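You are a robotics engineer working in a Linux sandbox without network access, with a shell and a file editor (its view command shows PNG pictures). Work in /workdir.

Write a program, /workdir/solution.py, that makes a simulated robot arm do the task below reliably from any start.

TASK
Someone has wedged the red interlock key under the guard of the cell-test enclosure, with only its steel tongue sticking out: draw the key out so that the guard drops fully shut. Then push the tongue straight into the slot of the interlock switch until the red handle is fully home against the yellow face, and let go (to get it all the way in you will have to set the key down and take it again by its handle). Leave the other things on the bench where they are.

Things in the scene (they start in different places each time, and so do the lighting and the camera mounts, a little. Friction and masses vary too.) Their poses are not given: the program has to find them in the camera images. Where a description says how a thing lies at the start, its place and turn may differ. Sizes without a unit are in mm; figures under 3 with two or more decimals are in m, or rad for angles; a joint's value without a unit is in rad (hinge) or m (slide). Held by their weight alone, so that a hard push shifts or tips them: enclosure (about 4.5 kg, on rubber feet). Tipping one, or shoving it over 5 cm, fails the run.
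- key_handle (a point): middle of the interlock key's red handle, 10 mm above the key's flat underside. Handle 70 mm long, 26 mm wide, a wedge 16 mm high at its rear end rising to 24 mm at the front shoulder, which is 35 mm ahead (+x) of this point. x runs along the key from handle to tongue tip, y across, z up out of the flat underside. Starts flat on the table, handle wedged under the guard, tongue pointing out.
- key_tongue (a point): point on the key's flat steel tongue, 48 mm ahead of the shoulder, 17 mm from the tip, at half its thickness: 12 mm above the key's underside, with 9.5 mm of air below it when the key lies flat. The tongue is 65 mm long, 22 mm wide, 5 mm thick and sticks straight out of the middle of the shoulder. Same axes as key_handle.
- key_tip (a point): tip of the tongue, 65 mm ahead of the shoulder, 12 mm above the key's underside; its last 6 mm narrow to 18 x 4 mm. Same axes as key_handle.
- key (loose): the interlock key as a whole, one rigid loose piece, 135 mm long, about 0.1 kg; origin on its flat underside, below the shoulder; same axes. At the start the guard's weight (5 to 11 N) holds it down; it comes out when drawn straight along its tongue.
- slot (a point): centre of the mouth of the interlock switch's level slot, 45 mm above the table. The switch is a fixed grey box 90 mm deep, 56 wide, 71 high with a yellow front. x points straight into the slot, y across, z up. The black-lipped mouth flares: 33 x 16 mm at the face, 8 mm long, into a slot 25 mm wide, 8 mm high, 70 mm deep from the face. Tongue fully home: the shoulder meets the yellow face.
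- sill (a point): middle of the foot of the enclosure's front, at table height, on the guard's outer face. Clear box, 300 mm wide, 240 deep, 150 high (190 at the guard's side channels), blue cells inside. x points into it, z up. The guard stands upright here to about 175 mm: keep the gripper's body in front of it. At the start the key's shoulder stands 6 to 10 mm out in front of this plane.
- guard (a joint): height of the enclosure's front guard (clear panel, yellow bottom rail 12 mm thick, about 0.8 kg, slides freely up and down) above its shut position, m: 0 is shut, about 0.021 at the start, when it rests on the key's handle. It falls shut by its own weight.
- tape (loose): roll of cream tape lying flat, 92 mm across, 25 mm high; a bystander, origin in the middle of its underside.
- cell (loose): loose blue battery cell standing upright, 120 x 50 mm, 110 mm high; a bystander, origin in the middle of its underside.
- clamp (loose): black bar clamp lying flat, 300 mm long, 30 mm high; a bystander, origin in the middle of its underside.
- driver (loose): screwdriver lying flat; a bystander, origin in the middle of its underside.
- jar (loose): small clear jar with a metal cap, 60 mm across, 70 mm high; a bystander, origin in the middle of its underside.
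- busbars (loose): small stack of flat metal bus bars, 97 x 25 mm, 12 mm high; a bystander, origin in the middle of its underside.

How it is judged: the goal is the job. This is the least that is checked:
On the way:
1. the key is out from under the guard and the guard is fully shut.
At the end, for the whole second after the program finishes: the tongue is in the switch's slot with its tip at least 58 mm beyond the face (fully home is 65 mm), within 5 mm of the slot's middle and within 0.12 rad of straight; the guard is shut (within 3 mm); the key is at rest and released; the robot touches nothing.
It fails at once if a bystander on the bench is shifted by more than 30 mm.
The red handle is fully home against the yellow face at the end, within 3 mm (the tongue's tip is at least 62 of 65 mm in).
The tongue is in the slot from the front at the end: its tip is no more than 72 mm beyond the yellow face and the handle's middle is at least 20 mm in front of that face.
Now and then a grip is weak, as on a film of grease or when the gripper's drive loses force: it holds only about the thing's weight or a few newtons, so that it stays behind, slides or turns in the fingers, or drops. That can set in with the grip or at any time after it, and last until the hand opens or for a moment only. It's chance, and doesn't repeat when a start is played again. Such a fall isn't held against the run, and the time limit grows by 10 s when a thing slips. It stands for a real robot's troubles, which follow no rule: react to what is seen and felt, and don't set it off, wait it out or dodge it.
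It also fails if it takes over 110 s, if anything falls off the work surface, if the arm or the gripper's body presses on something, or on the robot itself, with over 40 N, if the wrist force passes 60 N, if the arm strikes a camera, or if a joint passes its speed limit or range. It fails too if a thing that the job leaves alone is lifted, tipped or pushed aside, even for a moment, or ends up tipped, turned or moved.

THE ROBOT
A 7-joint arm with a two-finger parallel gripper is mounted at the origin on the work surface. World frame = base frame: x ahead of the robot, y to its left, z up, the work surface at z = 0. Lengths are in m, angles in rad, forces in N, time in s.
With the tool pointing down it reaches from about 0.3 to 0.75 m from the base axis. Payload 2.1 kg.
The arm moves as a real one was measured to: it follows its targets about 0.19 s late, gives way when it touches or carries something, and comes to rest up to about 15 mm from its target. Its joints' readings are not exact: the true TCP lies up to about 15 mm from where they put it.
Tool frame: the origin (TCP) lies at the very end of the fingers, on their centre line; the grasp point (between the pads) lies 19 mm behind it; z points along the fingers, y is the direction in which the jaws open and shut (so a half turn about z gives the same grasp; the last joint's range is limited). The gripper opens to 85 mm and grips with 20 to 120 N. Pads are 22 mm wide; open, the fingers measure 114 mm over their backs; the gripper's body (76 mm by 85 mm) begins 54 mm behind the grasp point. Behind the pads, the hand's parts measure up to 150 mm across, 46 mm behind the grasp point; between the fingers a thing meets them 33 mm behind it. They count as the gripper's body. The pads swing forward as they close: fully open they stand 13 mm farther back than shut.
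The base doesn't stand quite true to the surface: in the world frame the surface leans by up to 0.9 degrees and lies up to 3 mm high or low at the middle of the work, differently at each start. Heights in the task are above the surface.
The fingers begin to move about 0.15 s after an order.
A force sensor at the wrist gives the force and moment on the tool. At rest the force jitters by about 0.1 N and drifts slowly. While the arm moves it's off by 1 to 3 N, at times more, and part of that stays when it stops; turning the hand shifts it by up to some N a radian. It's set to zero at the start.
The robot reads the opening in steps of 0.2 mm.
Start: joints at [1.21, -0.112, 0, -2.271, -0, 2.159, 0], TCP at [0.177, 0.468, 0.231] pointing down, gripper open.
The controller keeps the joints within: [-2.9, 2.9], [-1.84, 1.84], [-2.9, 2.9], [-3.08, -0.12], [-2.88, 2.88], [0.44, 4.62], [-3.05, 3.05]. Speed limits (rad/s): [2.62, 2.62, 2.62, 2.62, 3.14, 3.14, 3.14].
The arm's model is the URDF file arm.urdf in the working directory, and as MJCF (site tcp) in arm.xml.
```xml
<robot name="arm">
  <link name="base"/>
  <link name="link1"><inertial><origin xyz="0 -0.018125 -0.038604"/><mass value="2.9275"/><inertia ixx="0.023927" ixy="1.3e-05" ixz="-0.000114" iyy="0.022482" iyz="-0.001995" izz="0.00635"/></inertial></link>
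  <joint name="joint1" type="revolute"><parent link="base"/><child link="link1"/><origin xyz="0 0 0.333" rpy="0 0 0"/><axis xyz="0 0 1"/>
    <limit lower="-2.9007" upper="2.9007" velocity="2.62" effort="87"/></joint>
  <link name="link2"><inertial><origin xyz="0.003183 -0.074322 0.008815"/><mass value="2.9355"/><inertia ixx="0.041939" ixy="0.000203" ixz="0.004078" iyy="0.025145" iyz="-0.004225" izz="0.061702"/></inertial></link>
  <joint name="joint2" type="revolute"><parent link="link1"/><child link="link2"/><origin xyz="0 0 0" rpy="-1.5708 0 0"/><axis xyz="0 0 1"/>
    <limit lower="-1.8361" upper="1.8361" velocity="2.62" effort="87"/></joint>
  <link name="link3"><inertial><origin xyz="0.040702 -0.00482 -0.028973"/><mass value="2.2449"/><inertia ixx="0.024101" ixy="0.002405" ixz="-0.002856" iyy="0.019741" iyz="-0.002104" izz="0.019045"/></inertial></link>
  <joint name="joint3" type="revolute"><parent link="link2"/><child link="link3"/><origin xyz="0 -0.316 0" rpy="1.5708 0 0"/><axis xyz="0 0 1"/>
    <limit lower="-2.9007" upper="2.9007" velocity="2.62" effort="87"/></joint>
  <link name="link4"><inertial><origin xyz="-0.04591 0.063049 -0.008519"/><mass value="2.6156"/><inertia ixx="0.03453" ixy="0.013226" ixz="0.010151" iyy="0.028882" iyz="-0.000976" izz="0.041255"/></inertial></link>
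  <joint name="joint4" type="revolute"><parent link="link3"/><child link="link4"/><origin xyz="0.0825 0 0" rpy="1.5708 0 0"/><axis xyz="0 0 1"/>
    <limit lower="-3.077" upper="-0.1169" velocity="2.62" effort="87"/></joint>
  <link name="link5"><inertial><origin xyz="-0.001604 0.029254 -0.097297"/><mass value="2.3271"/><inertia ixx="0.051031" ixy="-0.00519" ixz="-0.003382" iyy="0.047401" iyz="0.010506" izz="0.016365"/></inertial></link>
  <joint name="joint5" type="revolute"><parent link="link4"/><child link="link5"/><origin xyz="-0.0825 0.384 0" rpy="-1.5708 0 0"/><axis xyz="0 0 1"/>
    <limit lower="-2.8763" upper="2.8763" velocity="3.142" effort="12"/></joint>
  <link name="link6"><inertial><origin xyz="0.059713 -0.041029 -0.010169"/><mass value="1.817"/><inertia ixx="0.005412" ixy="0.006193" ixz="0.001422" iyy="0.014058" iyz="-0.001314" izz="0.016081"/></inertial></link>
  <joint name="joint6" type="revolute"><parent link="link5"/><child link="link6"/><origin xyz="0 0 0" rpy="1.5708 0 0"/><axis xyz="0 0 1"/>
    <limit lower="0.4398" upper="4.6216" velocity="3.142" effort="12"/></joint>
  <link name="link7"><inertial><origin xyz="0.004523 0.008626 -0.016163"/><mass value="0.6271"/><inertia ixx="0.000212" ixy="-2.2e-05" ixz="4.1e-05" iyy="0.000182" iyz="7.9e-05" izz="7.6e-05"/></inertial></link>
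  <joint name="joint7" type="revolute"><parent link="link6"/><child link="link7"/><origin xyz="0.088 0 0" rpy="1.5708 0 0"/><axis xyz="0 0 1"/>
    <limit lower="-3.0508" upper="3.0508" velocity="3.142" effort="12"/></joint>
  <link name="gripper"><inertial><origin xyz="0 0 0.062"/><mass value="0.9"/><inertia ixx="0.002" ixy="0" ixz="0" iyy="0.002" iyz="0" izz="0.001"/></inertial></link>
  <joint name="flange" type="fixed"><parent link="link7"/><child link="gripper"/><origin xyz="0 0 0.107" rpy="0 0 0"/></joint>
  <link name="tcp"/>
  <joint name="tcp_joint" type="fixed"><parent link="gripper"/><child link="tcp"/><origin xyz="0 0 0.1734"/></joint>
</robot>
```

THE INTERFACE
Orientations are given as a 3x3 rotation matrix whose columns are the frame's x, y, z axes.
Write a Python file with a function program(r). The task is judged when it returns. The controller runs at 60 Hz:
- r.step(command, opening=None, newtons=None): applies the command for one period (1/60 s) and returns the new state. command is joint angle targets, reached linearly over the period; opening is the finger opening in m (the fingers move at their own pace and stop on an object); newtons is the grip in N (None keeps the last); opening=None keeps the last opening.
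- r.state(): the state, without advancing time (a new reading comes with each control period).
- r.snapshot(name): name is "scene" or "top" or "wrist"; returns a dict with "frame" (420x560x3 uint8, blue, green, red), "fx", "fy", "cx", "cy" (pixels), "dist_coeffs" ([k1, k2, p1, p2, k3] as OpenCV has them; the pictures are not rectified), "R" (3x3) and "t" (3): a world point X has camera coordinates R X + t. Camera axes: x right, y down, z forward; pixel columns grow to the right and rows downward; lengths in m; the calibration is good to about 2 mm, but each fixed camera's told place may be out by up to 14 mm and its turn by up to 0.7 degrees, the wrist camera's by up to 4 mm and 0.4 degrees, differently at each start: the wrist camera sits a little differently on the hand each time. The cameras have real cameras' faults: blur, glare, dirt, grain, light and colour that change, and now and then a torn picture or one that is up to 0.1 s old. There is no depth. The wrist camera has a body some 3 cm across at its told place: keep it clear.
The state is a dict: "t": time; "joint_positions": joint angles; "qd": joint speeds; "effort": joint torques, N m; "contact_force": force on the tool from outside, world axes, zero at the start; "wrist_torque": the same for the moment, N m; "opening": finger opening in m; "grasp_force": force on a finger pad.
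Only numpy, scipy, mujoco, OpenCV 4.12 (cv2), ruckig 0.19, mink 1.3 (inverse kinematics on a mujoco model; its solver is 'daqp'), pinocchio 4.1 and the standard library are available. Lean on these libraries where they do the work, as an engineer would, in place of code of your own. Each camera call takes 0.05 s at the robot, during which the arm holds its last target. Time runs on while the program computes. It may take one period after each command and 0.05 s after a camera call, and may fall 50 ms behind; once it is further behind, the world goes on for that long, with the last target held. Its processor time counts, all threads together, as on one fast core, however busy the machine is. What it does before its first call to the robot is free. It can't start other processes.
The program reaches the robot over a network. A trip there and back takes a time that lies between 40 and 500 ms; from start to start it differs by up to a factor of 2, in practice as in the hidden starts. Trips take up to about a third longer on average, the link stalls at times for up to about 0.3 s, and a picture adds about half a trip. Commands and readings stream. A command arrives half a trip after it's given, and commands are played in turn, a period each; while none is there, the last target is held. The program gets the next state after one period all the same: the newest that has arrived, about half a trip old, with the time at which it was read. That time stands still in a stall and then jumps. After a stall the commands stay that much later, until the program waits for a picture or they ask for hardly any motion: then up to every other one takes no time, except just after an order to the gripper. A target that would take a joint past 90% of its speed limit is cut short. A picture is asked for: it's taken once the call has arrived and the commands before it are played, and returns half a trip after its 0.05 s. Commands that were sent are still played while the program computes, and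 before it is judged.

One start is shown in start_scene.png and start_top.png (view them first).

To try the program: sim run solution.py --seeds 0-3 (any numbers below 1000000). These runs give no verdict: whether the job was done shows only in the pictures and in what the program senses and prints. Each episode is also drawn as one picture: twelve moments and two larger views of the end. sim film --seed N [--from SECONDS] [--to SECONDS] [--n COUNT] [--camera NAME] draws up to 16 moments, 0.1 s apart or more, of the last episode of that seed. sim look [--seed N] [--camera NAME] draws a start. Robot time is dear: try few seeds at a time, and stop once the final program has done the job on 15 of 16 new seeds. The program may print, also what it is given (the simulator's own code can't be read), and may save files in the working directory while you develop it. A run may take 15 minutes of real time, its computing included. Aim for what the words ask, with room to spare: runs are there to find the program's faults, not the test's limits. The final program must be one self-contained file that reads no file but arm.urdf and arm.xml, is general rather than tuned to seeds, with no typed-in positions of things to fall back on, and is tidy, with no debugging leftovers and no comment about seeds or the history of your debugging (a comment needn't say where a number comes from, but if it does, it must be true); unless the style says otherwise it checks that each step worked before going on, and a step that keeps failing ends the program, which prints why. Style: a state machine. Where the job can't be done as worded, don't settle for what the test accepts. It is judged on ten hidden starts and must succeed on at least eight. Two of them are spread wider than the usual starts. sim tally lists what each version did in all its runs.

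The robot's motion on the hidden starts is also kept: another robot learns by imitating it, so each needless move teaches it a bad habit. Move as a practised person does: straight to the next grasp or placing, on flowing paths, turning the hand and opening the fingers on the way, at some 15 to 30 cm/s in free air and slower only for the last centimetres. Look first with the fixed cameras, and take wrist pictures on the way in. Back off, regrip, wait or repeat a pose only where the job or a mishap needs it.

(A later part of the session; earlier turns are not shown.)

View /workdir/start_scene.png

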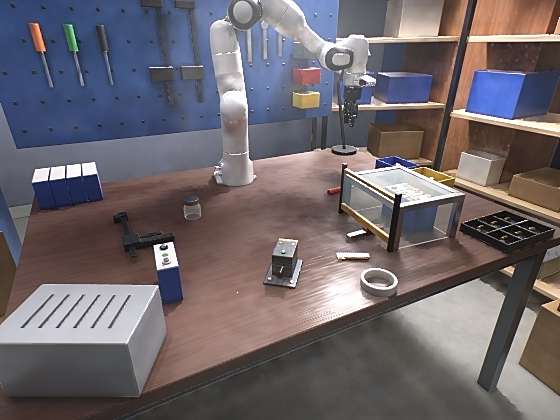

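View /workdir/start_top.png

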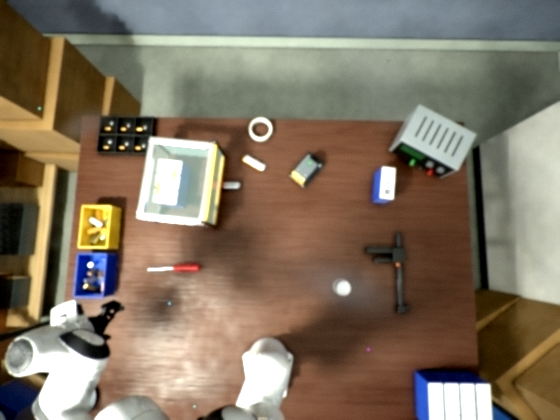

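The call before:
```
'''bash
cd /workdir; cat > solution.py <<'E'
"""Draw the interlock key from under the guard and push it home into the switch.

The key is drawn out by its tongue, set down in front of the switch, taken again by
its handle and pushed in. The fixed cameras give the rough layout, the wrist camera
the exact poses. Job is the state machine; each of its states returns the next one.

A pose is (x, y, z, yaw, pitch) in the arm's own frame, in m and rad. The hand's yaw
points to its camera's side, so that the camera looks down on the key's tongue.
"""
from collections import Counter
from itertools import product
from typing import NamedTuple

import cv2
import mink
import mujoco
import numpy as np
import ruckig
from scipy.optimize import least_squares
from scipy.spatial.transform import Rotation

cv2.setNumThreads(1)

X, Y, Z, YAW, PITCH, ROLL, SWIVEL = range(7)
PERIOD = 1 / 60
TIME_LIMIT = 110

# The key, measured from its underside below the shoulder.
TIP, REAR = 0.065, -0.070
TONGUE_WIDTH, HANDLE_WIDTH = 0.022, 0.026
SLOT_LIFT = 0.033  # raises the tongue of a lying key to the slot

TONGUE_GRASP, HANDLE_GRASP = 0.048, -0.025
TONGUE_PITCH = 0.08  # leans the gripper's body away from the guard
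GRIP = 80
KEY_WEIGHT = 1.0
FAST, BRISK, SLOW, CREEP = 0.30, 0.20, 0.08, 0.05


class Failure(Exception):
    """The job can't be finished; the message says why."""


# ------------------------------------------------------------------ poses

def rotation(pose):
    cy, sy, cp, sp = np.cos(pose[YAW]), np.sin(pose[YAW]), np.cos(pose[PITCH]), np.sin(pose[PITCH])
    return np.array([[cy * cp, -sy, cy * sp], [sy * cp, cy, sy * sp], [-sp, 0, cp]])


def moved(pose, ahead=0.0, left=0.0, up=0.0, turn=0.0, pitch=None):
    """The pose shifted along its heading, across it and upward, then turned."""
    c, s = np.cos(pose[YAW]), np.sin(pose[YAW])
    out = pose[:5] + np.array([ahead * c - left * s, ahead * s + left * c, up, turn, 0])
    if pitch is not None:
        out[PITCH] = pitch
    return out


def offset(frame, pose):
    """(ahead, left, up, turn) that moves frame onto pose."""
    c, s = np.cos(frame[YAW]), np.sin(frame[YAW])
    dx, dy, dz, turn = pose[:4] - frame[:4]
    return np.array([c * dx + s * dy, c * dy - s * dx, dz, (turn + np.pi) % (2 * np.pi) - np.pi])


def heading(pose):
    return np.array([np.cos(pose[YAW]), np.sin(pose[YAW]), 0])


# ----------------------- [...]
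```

```bash
cd /workdir; cat > dev/t6.py <<'E'
import sys,time;sys.path.insert(0,'dev');sys.path.insert(0,'.')
from solution import *;from draw import grid;import starts
np.set_printoptions(precision=0,suppress=True,linewidth=170)
class A:
    state={'t':0}
    def __init__(s,d):s.d=d;s.v={}
    def look(s,c):s.v[c]=View(s.d[c]);return s.v[c]
ims=[]
for i,d in starts.load():
    a=A(d);j=Job(a);t=time.process_time();n=j.survey_bench();t=time.process_time()-t
    t2=time.process_time();drawn,place,route=j.plan_draw();t2=time.process_time()-t2
    az=np.arctan2(j.switch[1],j.switch[0])
    print(i,n.__name__,j.key[[0,1,3]]*1e3,j.switch[[0,1,3]]*1e3,'delta %.2f'%(j.switch[3]-az),'veer',offset(j.key,drawn)[1].round(3),'stage',offset(j.switch,place)[:2]*1e3,'lift',route[0][0][2],len(route),np.round(j.guard_reference[1:],3).tolist(),'%.2f %.2f'%(t,t2))
    v=a.v['top'];im=v.image;im=(255*(im/255)**(np.log(.45)/np.log(np.clip(np.median(im)/255,.01,.9)))).astype(np.uint8)
    im=cv2.resize(im,None,fx=2,fy=2)
    c=np.argwhere(j.clutter.gaps==0)*.004+Clutter.CORNER
    for p in v.project(np.c_[c,np.full(len(c),.02)]):cv2.circle(im,tuple((p*2).astype(int)),1,(255,0,255),-1)
    for k in [j.key,drawn]+[r[0] for r in route]:
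        p=v.project(np.array([moved(k,x)[:3] for x in(REAR,TIP)]));cv2.line(im,*[tuple((q*2).astype(int)) for q in p],(0,255,0),2)
    im=im[250:650,400:860];im=cv2.resize(im,None,fx=.52,fy=.52,interpolation=cv2.INTER_AREA);cv2.putText(im,str(i),(2,200),0,.5,(0,255,255),1);ims.append(im)
cv2.imwrite('pics/z.png',grid(ims,8))
E
python dev/t6.py
```

```text
1 (0.55, -0.2, -0.9)
   look [-0.3 -0.1 -0.8 -0.5 -1.4 -1.9] roll,sw [0.0, 0.0] q7 -1.49 peak 0.29 cmd 0.29 t 3.5
   grasp [-0.2 -0.4  0.4 -0.3 -0.3  0. ] roll,sw [0.0, 0.0] q7 -1.46 peak 0.14 cmd 0.20 t 5.2
   down [-0.7 -1.   0.4 -1.4  0.2  0. ] roll,sw [-0.0, 0.0] q7 -2.62 peak 0.25 cmd 0.27 t 9.1
   look [ 0.5  0.4  1.1  1.1 -0.2  2.5] roll,sw [0.0, 0.0] q7 -2.51 peak 0.20 cmd 0.28 t 10.5
   handle [-0.5  0.4 -0.2  0.5  0.7 -0.3] roll,sw [0.0, 0.0] q7 -2.45 peak 0.14 cmd 0.19 t 12.1
   ready [ 0.  -0.8  0.5 -2.3 -1.8  1.3] roll,sw [0.0, 0.0] q7 -2.49 peak 0.11 cmd 0.21 t 13.4
   home [-0.4  0.2 -0.4 -0.5 -0.4  0.2] roll,sw [0.0, 0.0] q7 -2.57 peak 0.06 cmd 0.16 t 15.7
1.2 (0.62, -0.3, -0.25)
   look [-0.7 -0.8  0.1 -1.9 -4.4 -4.9] roll,sw [0.0, 0.0] q7 -1.49 peak 0.29 cmd 0.29 t 3.5
   grasp [-1.6 -0.8  0.8 -0.4 -1.3 -0.9] roll,sw [0.0, 0.0] q7 -1.46 peak 0.14 cmd 0.20 t 5.2
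   down [-1.3  2.1  1.1 -3.3  1.7  5.5] roll,sw [-0.02, 0.55] q7 -3.01 peak 0.21 cmd 0.23 t 10.1
   look [ 1.  -0.6 -0.3  1.9  1.4 -1. ] roll,sw [-0.03, 0.69] q7 -3.01 peak 0.17 cmd 0.27 t 11.5
   handle [-1.6  1.   1.3  0.2  0.2  1. ] roll,sw [-0.03, 0.52] q7 -3.01 peak 0.18 cmd 0.21 t 13.3
   ready [-0.9  0.3  1.   2.3 -8.6 -2.6] roll,sw [-0.03, 0.61] q7 -3.01 peak 0.11 cmd 0.20 t 14.6
   home [ 0.1  2.3  0.5 -4.3 -2.4 10. ] roll,sw [-0.02, 0.59] q7 -3.01 peak 0.08 cmd 0.22 t 16.9
0.85 (0.62, -0.3, 0)
   look [ 0.   0.4 -1.5  0.6  0.8  0.4] roll,sw [0.0, 0.0] q7 -1.49 peak 0.29 cmd 0.29 t 3.5
   grasp [ 0.7 -0.   0.2 -0.   0.4  0.7] roll,sw [0.0, 0.0] q7 -1.46 peak 0.15 cmd 0.20 t 5.2
   down [ 0.6 -0.8 -0.5  0.1 -0.  -2.7] roll,sw [-0.05, 1.02] q7 -3.01 peak 0.25 cmd 0.25 t 10.5
   look [-0.9 -1.   1.5  0.2  1.1 -4.1] roll,sw [-0.04, 1.19] q7 -3.01 peak 0.18 cmd 0.25 t 12.0
   handle [ 0.7 -0.6 -0.1  1.7  0.4 -1.5] roll,sw [-0.04, 0.98] q7 -3.01 peak 0.16 cmd 0.19 t 13.8
   ready [-0.  -0.7 -0.2  2.4  1.2 -1.1] roll,sw [-0.04, 1.09] q7 -3.01 peak 0.12 cmd 0.21 t 15.1
   home [ 0.4  0.  -0.6 -1.8  1.1 -2.1] roll,sw [-0.05, 1.08] q7 -3.01 peak 0.08 cmd 0.14 t 17.4
1 (0.43, -0.15, -0.2)
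   look [-0.3 -0.1 -0.8 -0.5 -1.4 -1.9] roll,sw [0.0, 0.0] q7 -1.49 peak 0.29 cmd 0.29 t 3.5
   grasp [-0.2 -0.4  0.4 -0.3 -0.3  0. ] roll,sw [0.0, 0.0] q7 -1.46 peak 0.14 cmd 0.20 t 5.2
   down [-0.5 -0.4  0.8 -1.8 -0.4 -0.5] roll,sw [-0.05, 0.39] q7 -3.01 peak 0.23 cmd 0.27 t 9.8
   look [ 0.7  0.   0.5 -0.5 -2.6  1.4] roll,sw [-0.09, -0.49] q7 -3.01 peak 0.33 cmd 0.33 t 12.0
   handle [-0.7 -0.2  0.5  0.8  0.9 -1. ] roll,sw [-0.06, 0.05] q7 -3.01 peak 0.21 cmd 0.22 t 14.5
   ready [ 0.  -0.2  0.3  2.9 -1.4 -0.3] roll,sw [-0.09, -0.21] q7 -3.01 peak 0.23 cmd 0.26 t 16.0
   home [-0.4 -0.   0.2 -0.2 -0.4 -0.1] roll,sw [-0.08, 0.39] q7 -3.01 peak 0.07 cmd 0.18 t 20.1
1 (0.41, -0.08, -0.15)
   look [-0.3 -0.1 -0.8 -0.5 -1.4 -1.9] roll,sw [0.0, 0.0] q7 -1.49 peak 0.29 cmd 0.29 t 3.5
   grasp [-0.2 -0.4  0.4 -0.3 -0.3  0. ] roll,sw [0.0, 0.0] q7 -1.46 peak 0.14 cmd 0.20 t 5.2
   down [-0.3 -0.3  0.7 -1.4 -0.5 -0.3] roll,sw [-0.04, 0.2] q7 -3.01 peak 0.26 cmd 0.29 t 9.8
   look [ 0.7  0.   0.5 -0.4 -2.5  1.4] roll,sw [-0.03, -0.3] q7 -3.01 peak 0.30 cmd 0.32 t 11.5
the hand can't reach the pose [ 0.3 -0.1  0.  -0.1  0. ]
1 (0.7, -0.33, -0.3)
   look [-0.3 -0.1 -0.8 -0.5 -1.4 -1.9] roll,sw [0.0, 0.0] q7 -1.49 peak 0.29 cmd 0.29 t 3.5
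   grasp [-0.2 -0.4  0.4 -0.3 -0.3  0. ] roll,sw [0.0, 0.0] q7 -1.46 peak 0.14 cmd 0.20 t 5.2
   down [-0.3  0.5  0.2 -0.9  0.4  1.4] roll,sw [-0.02, 0.54] q7 -3.01 peak 0.21 cmd 0.23 t 10.2
   look [ 0.4 -0.4  0.9  0.4  0.1 -1. ] roll,sw [-0.02, 0.57] q7 -3.01 peak 0.22 cmd 0.39 t 11.6
   handle [-0.8  0.3 -0.3  1.4  0.1  0.1] roll,sw [-0.02, 0.44] q7 -3.01 peak 0.22 cmd 0.27 t 13.3
   ready [-0.5  0.4  0.4 -0.4 -2.1  0.3] roll,sw [-0.02, 0.51] q7 -3.01 peak 0.15 cmd 0.20 t 14.6
   home [-0.2  0.3 -0.2 -0.8 -0.6  0.5] roll,sw [-0.02, 0.58] q7 -3.01 peak 0.12 cmd 0.21 t 16.9
1 (0.45, -0.33, -0.1)
   look [-0.3 -0.1 -0.8 -0.5 -1.4 -1.9] roll,sw [0.0, 0.0] q7 -1.49 peak 0.29 cmd 0.29 t 3.5
   grasp [-0.2 -0.4  0.4 -0.3 -0.3  0. ] roll,sw [0.0, 0.0] q7 -1.46 peak 0.14 cmd 0.20 t 5.2
   down [ 0.1 -0.   0.1  0.5  0.3 -0.3] roll,sw [-0.04, 1.03] q7 -3.01 peak 0.26 cmd 0.27 t 10.8
   look [-0.4 -0.8  0.2 -0.8  0.5 -1.9] roll,sw [-0.02, 1.4] q7 -3.01 peak 0.26 cmd 0.27 t 12.4
   handle [ 0.4  0.1 -0.1  3.6  0.8  0.4] roll,sw [-0.05, 1.12] q7 -3.01 peak 0.12 cmd 0.22 t 14.5
   ready [-0.2 -0.3  0.   3.1  0.2 -2.4] roll,sw [-0.03, 1.28] q7 -3.01 peak 0.16 cmd 0.28 t 15.9
   home [ 0.5  0.5  0.1 -1.3 -0.9 -0.1] roll,sw [-0.04, 1.13] q7 -3.01 peak 0.08 cmd 0.21 t 18.3
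1 (0.66, -0.085, 0.05)
   look [-0.3 -0.1 -0.8 -0.5 -1.4 -1.9] roll,sw [0.0, 0.0] q7 -1.49 peak 0.29 cmd 0.29 t 3.5
   grasp [-0.2 -0.4  0.4 -0.3 -0.3  0. ] roll,sw [0.0, 0.0] q7 -1.46 peak 0.14 cmd 0.20 t 5.2
   down [-0.5  0.3  0.4 -1.3  0.4  1.2] roll,sw [-0.02, 0.5] q7 -3.01 peak 0.24 cmd 0.27 t 9.7
   look [ 0.3 -0.4  0.8  0.2  0.3 -2.2] roll,sw [-0.03, 0.66] q7 -3.01 peak 0.17 cmd 0.26 t 11.1
   handle [-0.7  0.4  0.  -1.4  0.1  2.1] roll,sw [-0.03, 0.47] q7 -3.01 peak 0.17 cmd 0.20 t 12.9
   ready [-0.3 -0.1  0.4  1.  -2.6 -0.7] roll,sw [-0.03, 0.57] q7 -3.01 peak 0.11 cmd 0.20 t 14.2
   home [-0.2  0.6 -0.1 -1.9 -0.8  2.7] roll,sw [-0.02, 0.53] q7 -3.01 peak 0.08 cmd 0.16 t 16.5
```

```text
0 find_key [  555.   131. -1730.] [ 524. -301. -805.] delta -0.28 veer 0.0 stage [-107.    0.] lift 0.018 3 [-0.004, 0.842] 1.25 0.03
1 find_key [  645.   128. -1395.] [ 570.  -99. -952.] delta -0.78 veer -0.012 stage [-107.   -0.] lift 0.018 3 [-0.002, 0.837] 1.37 0.03
2 find_key [  494.   267. -1794.] [ 632. -304. -344.] delta 0.10 veer 0.0 stage [-107.    0.] lift 0.018 3 [-0.006, 0.711] 1.34 0.04
3 find_key [  530.   214. -1531.] [ 448. -145. -825.] delta -0.51 veer -0.0 stage [-107.   -0.] lift 0.018 3 [0.001, 0.889] 1.50 0.03
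4 find_key [  544.    98. -1751.] [ 677.  -80. -873.] delta -0.76 veer -0.0 stage [-93. -20.] lift 0.018 3 [0.001, 0.863] 1.27 0.04
5 find_key [  652.   187. -1665.] [ 542. -312. -798.] delta -0.28 veer -0.0 stage [-107.   -0.] lift 0.018 3 [-0.007, 0.888] 1.15 0.03
6 find_key [  478.   231. -1616.] [  438.  -193. -1279.] delta -0.86 veer 0.0 stage [-107.    0.] lift 0.018 3 [-0.001, 0.968] 1.34 0.03
7 find_key [  537.   200. -1674.] [  544.  -199. -1016.] delta -0.67 veer -0.0 stage [-107.   -0.] lift 0.018 3 [0.002, 0.919] 1.20 0.03
8 find_key [  547.   189. -1463.] [  533.  -248. -1058.] delta -0.62 veer -0.0 stage [-107.    0.] lift 0.018 3 [0.001, 0.993] 0.81 0.02
9 find_key [  507.   183. -1473.] [  539.  -261. -1290.] delta -0.84 veer -0.0 stage [-107.    0.] lift 0.018 3 [-0.001, 0.897] 0.94 0.02
10 find_key [  608.   142. -1718.] [ 562. -146. -643.] delta -0.39 veer -0.0 stage [-107.   -0.] lift 0.018 3 [-0.003, 0.832] 0.88 0.02
0.0 s: the fixed cameras leave the switch in doubt
11 find_switch [  547.   228. -1750.] [ 461. -321. -610.] delta -0.00 veer -0.0 stage [-107.    0.] lift 0.018 3 [0.002, 0.949] 0.91 0.03
100 find_key [  590.   172. -1717.] [ 653. -137. -609.] delta -0.40 veer 0.0 stage [-107.    0.] lift 0.018 3 [-0.003, 0.628] 1.02 0.03
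101 find_key [  481.    49. -1542.] [ 616. -285. -760.] delta -0.33 veer -0.0 stage [-107.    0.] lift 0.018 3 [-0.003, 0.956] 1.00 0.02
102 find_key [  461.   155. -1625.] [ 638. -266. -417.] delta -0.02 veer 0.0 stage [-107.   -0.] lift 0.018 3 [0.0, 0.906] 0.89 0.02
103 find_key [  545.   298. -1399.] [ 616. -239. -832.] delta -0.46 veer 0.0 stage [-107.    0.] lift 0.018 3 [-0.001, 0.991] 1.02 0.02
104 find_key [  535.   165. -1716.] [ 621. -253. -448.] delta -0.06 veer 0.0 stage [-107.    0.] lift 0.018 3 [-0.001, 0.95] 1.03 0.03
105 find_key [  570.   106. -1570.] [  615.  -202. -1130.] delta -0.81 veer 0.0 stage [-107.   -0.] lift 0.018 3 [0.001, 0.894] 1.02 0.03
106 find_key [  594.   140. -1551.] [ 469. -139. -250.] delta 0.04 veer 0.012 stage [-107.   -0.] lift 0.045 4 [-0.004, 0.854] 0.97 0.04
107 find_key [  633.   156. -1475.] [  669.  -202. -1244.] delta -0.95 veer -0.0 stage [-107.   -0.] lift 0.018 3 [-0.001, 0.986] 1.06 0.03
108 find_key [  640.    77. -1657.] [ 542. -318. -833.] delta -0.30 veer 0.0 stage [-107.    0.] lift 0.018 3 [0.002, 0.874] 1.02 0.03
109 find_key [  590.   292. -1659.] [ 680.  -87. -581.] delta -0.45 veer 0.0 stage [-107.    0.] lift 0.018 3 [-0.002, 0.98] 0.99 0.03
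110 find_key [  502.   255. -1562.] [  493.  -216. -1214.] delta -0.80 veer 0.0 stage [-107.    0.] lift 0.018 3 [0.001, 0.981] 1.08 0.03
111 find_key [  594.   176. -1488.] [  502.  -142. -1272.] delta -1.00 veer 0.0 stage [-135.    0.] lift 0.018 3 [-0.001, 0.992] 1.14 0.04
112 find_key [  469.   241. -1777.] [ 642. -296. -235.] delta 0.20 veer 0.0 stage [-135.    0.] lift 0.018 3 [0.0, 0.81] 1.20 0.02
113 find_key [  497.   150. -1520.] [ 547. -228. -995.] delta -0.60 veer -0.0 stage [-107.   -0.] lift 0.018 3 [0.001, 0.964] 1.05 0.04
114 find_key [  502.   156. -1519.] [ 533. -206. -697.] delta -0.33 veer 0.0 stage [-107.    0.] lift 0.045 3 [0.002, 0.897] 1.12 0.04
115 find_key [  631.   133. -1428.] [ 670. -176. -787.] delta -0.53 veer -0.0 stage [-107.    0.] lift 0.018 3 [0.001, 0.981] 1.29 0.03
116 find_key [  672.   188. -1338.] [ 645. -224. -182.] delta 0.15 veer -0.012 stage [-107.   -0.] lift 0.018 3 [-0.004, 0.91] 0.96 0.03
117 find_key [  545.   185. -1620.] [  565.  -176. -1258.] delta -0.96 veer 0.0 stage [-107.    0.] lift 0.018 3 [-0.001, 0.976] 1.16 0.03
118 find_key [  605.    51. -1622.] [ 632. -155. -473.] delta -0.23 veer 0.0 stage [-107.    0.] lift 0.018 3 [-0.005, 0.847] 1.03 0.03
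119 find_key [  687.   112. -1650.] [ 565. -260. -345.] delta 0.09 veer 0.0 stage [-107.   -0.] lift 0.018 3 [0.001, 0.963] 1.00 0.03
120 find_key [  607.   140. -1493.] [ 557. -274. -899.] delta -0.44 veer 0.0 stage [-107.   -0.] lift 0.018 3 [-0.002, 1.0] 1.17 0.04
121 find_key [  593.    78. -1528.] [ 405.  -84. -215.] delta -0.01 veer 0.0 stage [-93.  40.] lift 0.095 3 [0.0, 0.904] 1.17 0.04
122 find_key [  491.   220. -1655.] [ 671. -188. -616.] delta -0.34 veer -0.0 stage [-107.   -0.] lift 0.018 3 [0.0, 0.895] 1.28 0.04
123 find_key [  452.   114. -1692.] [ 486. -218. -333.] delta 0.09 veer 0.0 stage [-93.   0.] lift 0.018 3 [0.001, 0.859] 1.45 0.04
124 find_key [  594.    99. -1473.] [ 553. -294. -216.] delta 0.27 veer -0.0 stage [-107.    0.] lift 0.018 3 [0.001, 1.0] 1.08 0.03
125 find_key [  515.    71. -1669.] [  463.  -132. -1035.] delta -0.76 veer 0.0 stage [-107.   -0.] lift 0.018 3 [0.0, 0.857] 1.05 0.03
126 find_key [  682.   235. -1370.] [  545.  -148. -1156.] delta -0.89 veer -0.0 stage [-107.   -0.] lift 0.018 3 [0.002, 0.998] 1.03 0.03
127 find_key [  512.   196. -1409.] [ 568. -176. -236.] delta 0.06 veer 0.0 stage [-135.  -40.] lift 0.045 3 [0.003, 0.998] 0.95 0.04
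128 find_key [  704.    81. -1598.] [ 627. -156. -397.] delta -0.15 veer -0.048 stage [-107.    0.] lift 0.018 3 [0.001, 0.947] 1.29 0.03
129 find_key [  545.    66. -1386.] [  619.  -220. -1258.] delta -0.92 veer -0.0 stage [-107.   -0.] lift 0.018 3 [0.002, 0.955] 1.14 0.03
130 find_key [  629.    86. -1627.] [ 530. -280. -527.] delta -0.04 veer -0.036 stage [-107.    0.] lift 0.018 3 [0.003, 0.891] 1.12 0.03
131 find_key [  668.   148. -1566.] [ 670. -266. -859.] delta -0.48 veer 0.0 stage [-107.    0.] lift 0.018 3 [0.002, 1.0] 0.95 0.02
132 find_key [  581.   289. -1410.] [  447.  -151. -1064.] delta -0.74 veer 0.0 stage [-107.    0.] lift 0.018 3 [0.002, 0.975] 1.01 0.02
133 find_key [  571.   268. -1518.] [ 493. -238. -985.] delta -0.54 veer 0.0 stage [-107.    0.] lift 0.045 3 [-0.005, 0.941] 0.98 0.02
134 find_key [  478.    91. -1440.] [  572.  -195. -1257.] delta -0.93 veer 0.0 stage [-107.   -0.] lift 0.018 3 [-0.002, 0.996] 0.81 0.03
135 find_key [  656.   162. -1366.] [  504.  -286. -1170.] delta -0.65 veer -0.0 stage [-107.    0.] lift 0.018 3 [0.005, 0.799] 0.98 0.03
136 find_key [  470.   121. -1595.] [  688.  -181. -1138.] delta -0.88 veer -0.0 stage [-107.    0.] lift 0.018 3 [0.001, 0.869] 0.80 0.02
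137 find_key [  507.   122. -1499.] [ 600. -315. -384.] delta 0.10 veer 0.0 stage [-107.   -0.] lift 0.018 3 [0.0, 0.939] 0.73 0.02
138 find_key [  615.   214. -1385.] [  685.  -201. -1107.] delta -0.82 veer 0.0 stage [-107.   -0.] lift 0.045 3 [0.003, 0.904] 1.20 0.04
139 find_key [  590.   133. -1760.] [  673.  -238. -1160.] delta -0.82 veer -0.0 stage [-107.    0.] lift 0.018 3 [0.004, 0.806] 1.16 0.04
140 find_key [  635.    89. -1706.] [  652.  -256. -1305.] delta -0.93 veer 0.0 stage [-107.   -0.] lift 0.018 3 [-0.001, 0.838] 1.02 0.02
141 find_key [  568.   102. -1677.] [  638.  -227. -1234.] delta -0.89 veer 0.0 stage [-107.   -0.] lift 0.018 3 [-0.002, 0.888] 1.03 0.03
142 find_key [  523.   211. -1370.] [  519.  -198. -1103.] delta -0.74 veer -0.0 stage [-107.    0.] lift 0.018 3 [0.003, 0.991] 1.18 0.03
143 find_key [  600.    68. -1518.] [ 467. -266. -906.] delta -0.39 veer 0.0 stage [-107.   -0.] lift 0.018 3 [-0.005, 0.999] 1.01 0.03
144 find_key [  655.   162. -1709.] [  530.  -227. -1162.] delta -0.76 veer -0.0 stage [-107.   -0.] lift 0.018 3 [0.005, 0.922] 0.90 0.02
145 find_key [  632.    55. -1676.] [ 484. -318. -957.] delta -0.38 veer 0.0 stage [-107.    0.] lift 0.018 3 [-0.001, 0.836] 0.76 0.02
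146 find_key [  555.   227. -1651.] [  532.  -130. -1197.] delta -0.96 veer 0.0 stage [-107.   -0.] lift 0.018 3 [0.003, 0.814] 0.73 0.02
147 find_key [  596.   146. -1539.] [  477.  -206. -1262.] delta -0.85 veer 0.0 stage [-107.   -0.] lift 0.018 3 [-0.003, 0.985] 0.75 0.03
148 find_key [  464.   211. -1471.] [ 448. -239. -173.] delta 0.32 veer -0.0 stage [-135.    0.] lift 0.045 3 [-0.002, 0.99] 0.81 0.02
149 find_key [  528.   233. -1488.] [ 601. -273. -272.] delta 0.15 veer 0.0 stage [-107.   -0.] lift 0.018 3 [0.0, 0.958] 0.81 0.03
150 find_key [  594.   116. -1656.] [ 465. -225. -284.] delta 0.17 veer 0.0 stage [-107.   -0.] lift 0.018 3 [0.003, 0.913] 0.93 0.03
151 find_key [  477.    90. -1518.] [ 442. -242. -651.] delta -0.15 veer -0.0 stage [-107.    0.] lift 0.018 3 [0.003, 0.871] 0.96 0.02
152 find_key [  499.   226. -1525.] [ 675. -154. -399.] delta -0.17 veer -0.0 stage [-107.    0.] lift 0.018 3 [0.001, 0.999] 1.06 0.03
153 find_key [  514.   245. -1439.] [  603.  -186. -1243.] delta -0.94 veer 0.0 stage [-107.   -0.] lift 0.018 3 [0.001, 0.991] 0.84 0.02
154 find_key [  523.    90. -1705.] [ 527. -234. -342.] delta 0.08 veer -0.0 stage [-107.   -0.] lift 0.018 3 [0.001, 0.977] 0.75 0.03
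155 find_key [  530.   263. -1515.] [  611.  -217. -1221.] delta -0.88 veer -0.0 stage [-107.    0.] lift 0.018 3 [-0.03, 0.972] 1.06 0.03
156 find_key [  421.   206. -1713.] [  593.  -229. -1153.] delta -0.79 veer -0.0 stage [-107.   -0.] lift 0.018 3 [-0.001, 0.915] 0.96 0.04
157 find_key [  467.   105. -1693.] [ 697. -130. -866.] delta -0.68 veer 0.0 stage [-107.   -0.] lift 0.018 3 [0.001, 0.739] 0.81 0.03
158 find_key [  490.   156. -1535.] [ 533. -211. -714.] delta -0.34 veer 0.0 stage [-107.    0.] lift 0.018 3 [-0.003, 0.879] 0.85 0.03
159 find_key [  521.   109. -1640.] [  567.  -243. -1144.] delta -0.74 veer 0.0 stage [-107.    0.] lift 0.018 3 [-0.002, 0.895] 0.98 0.03
```

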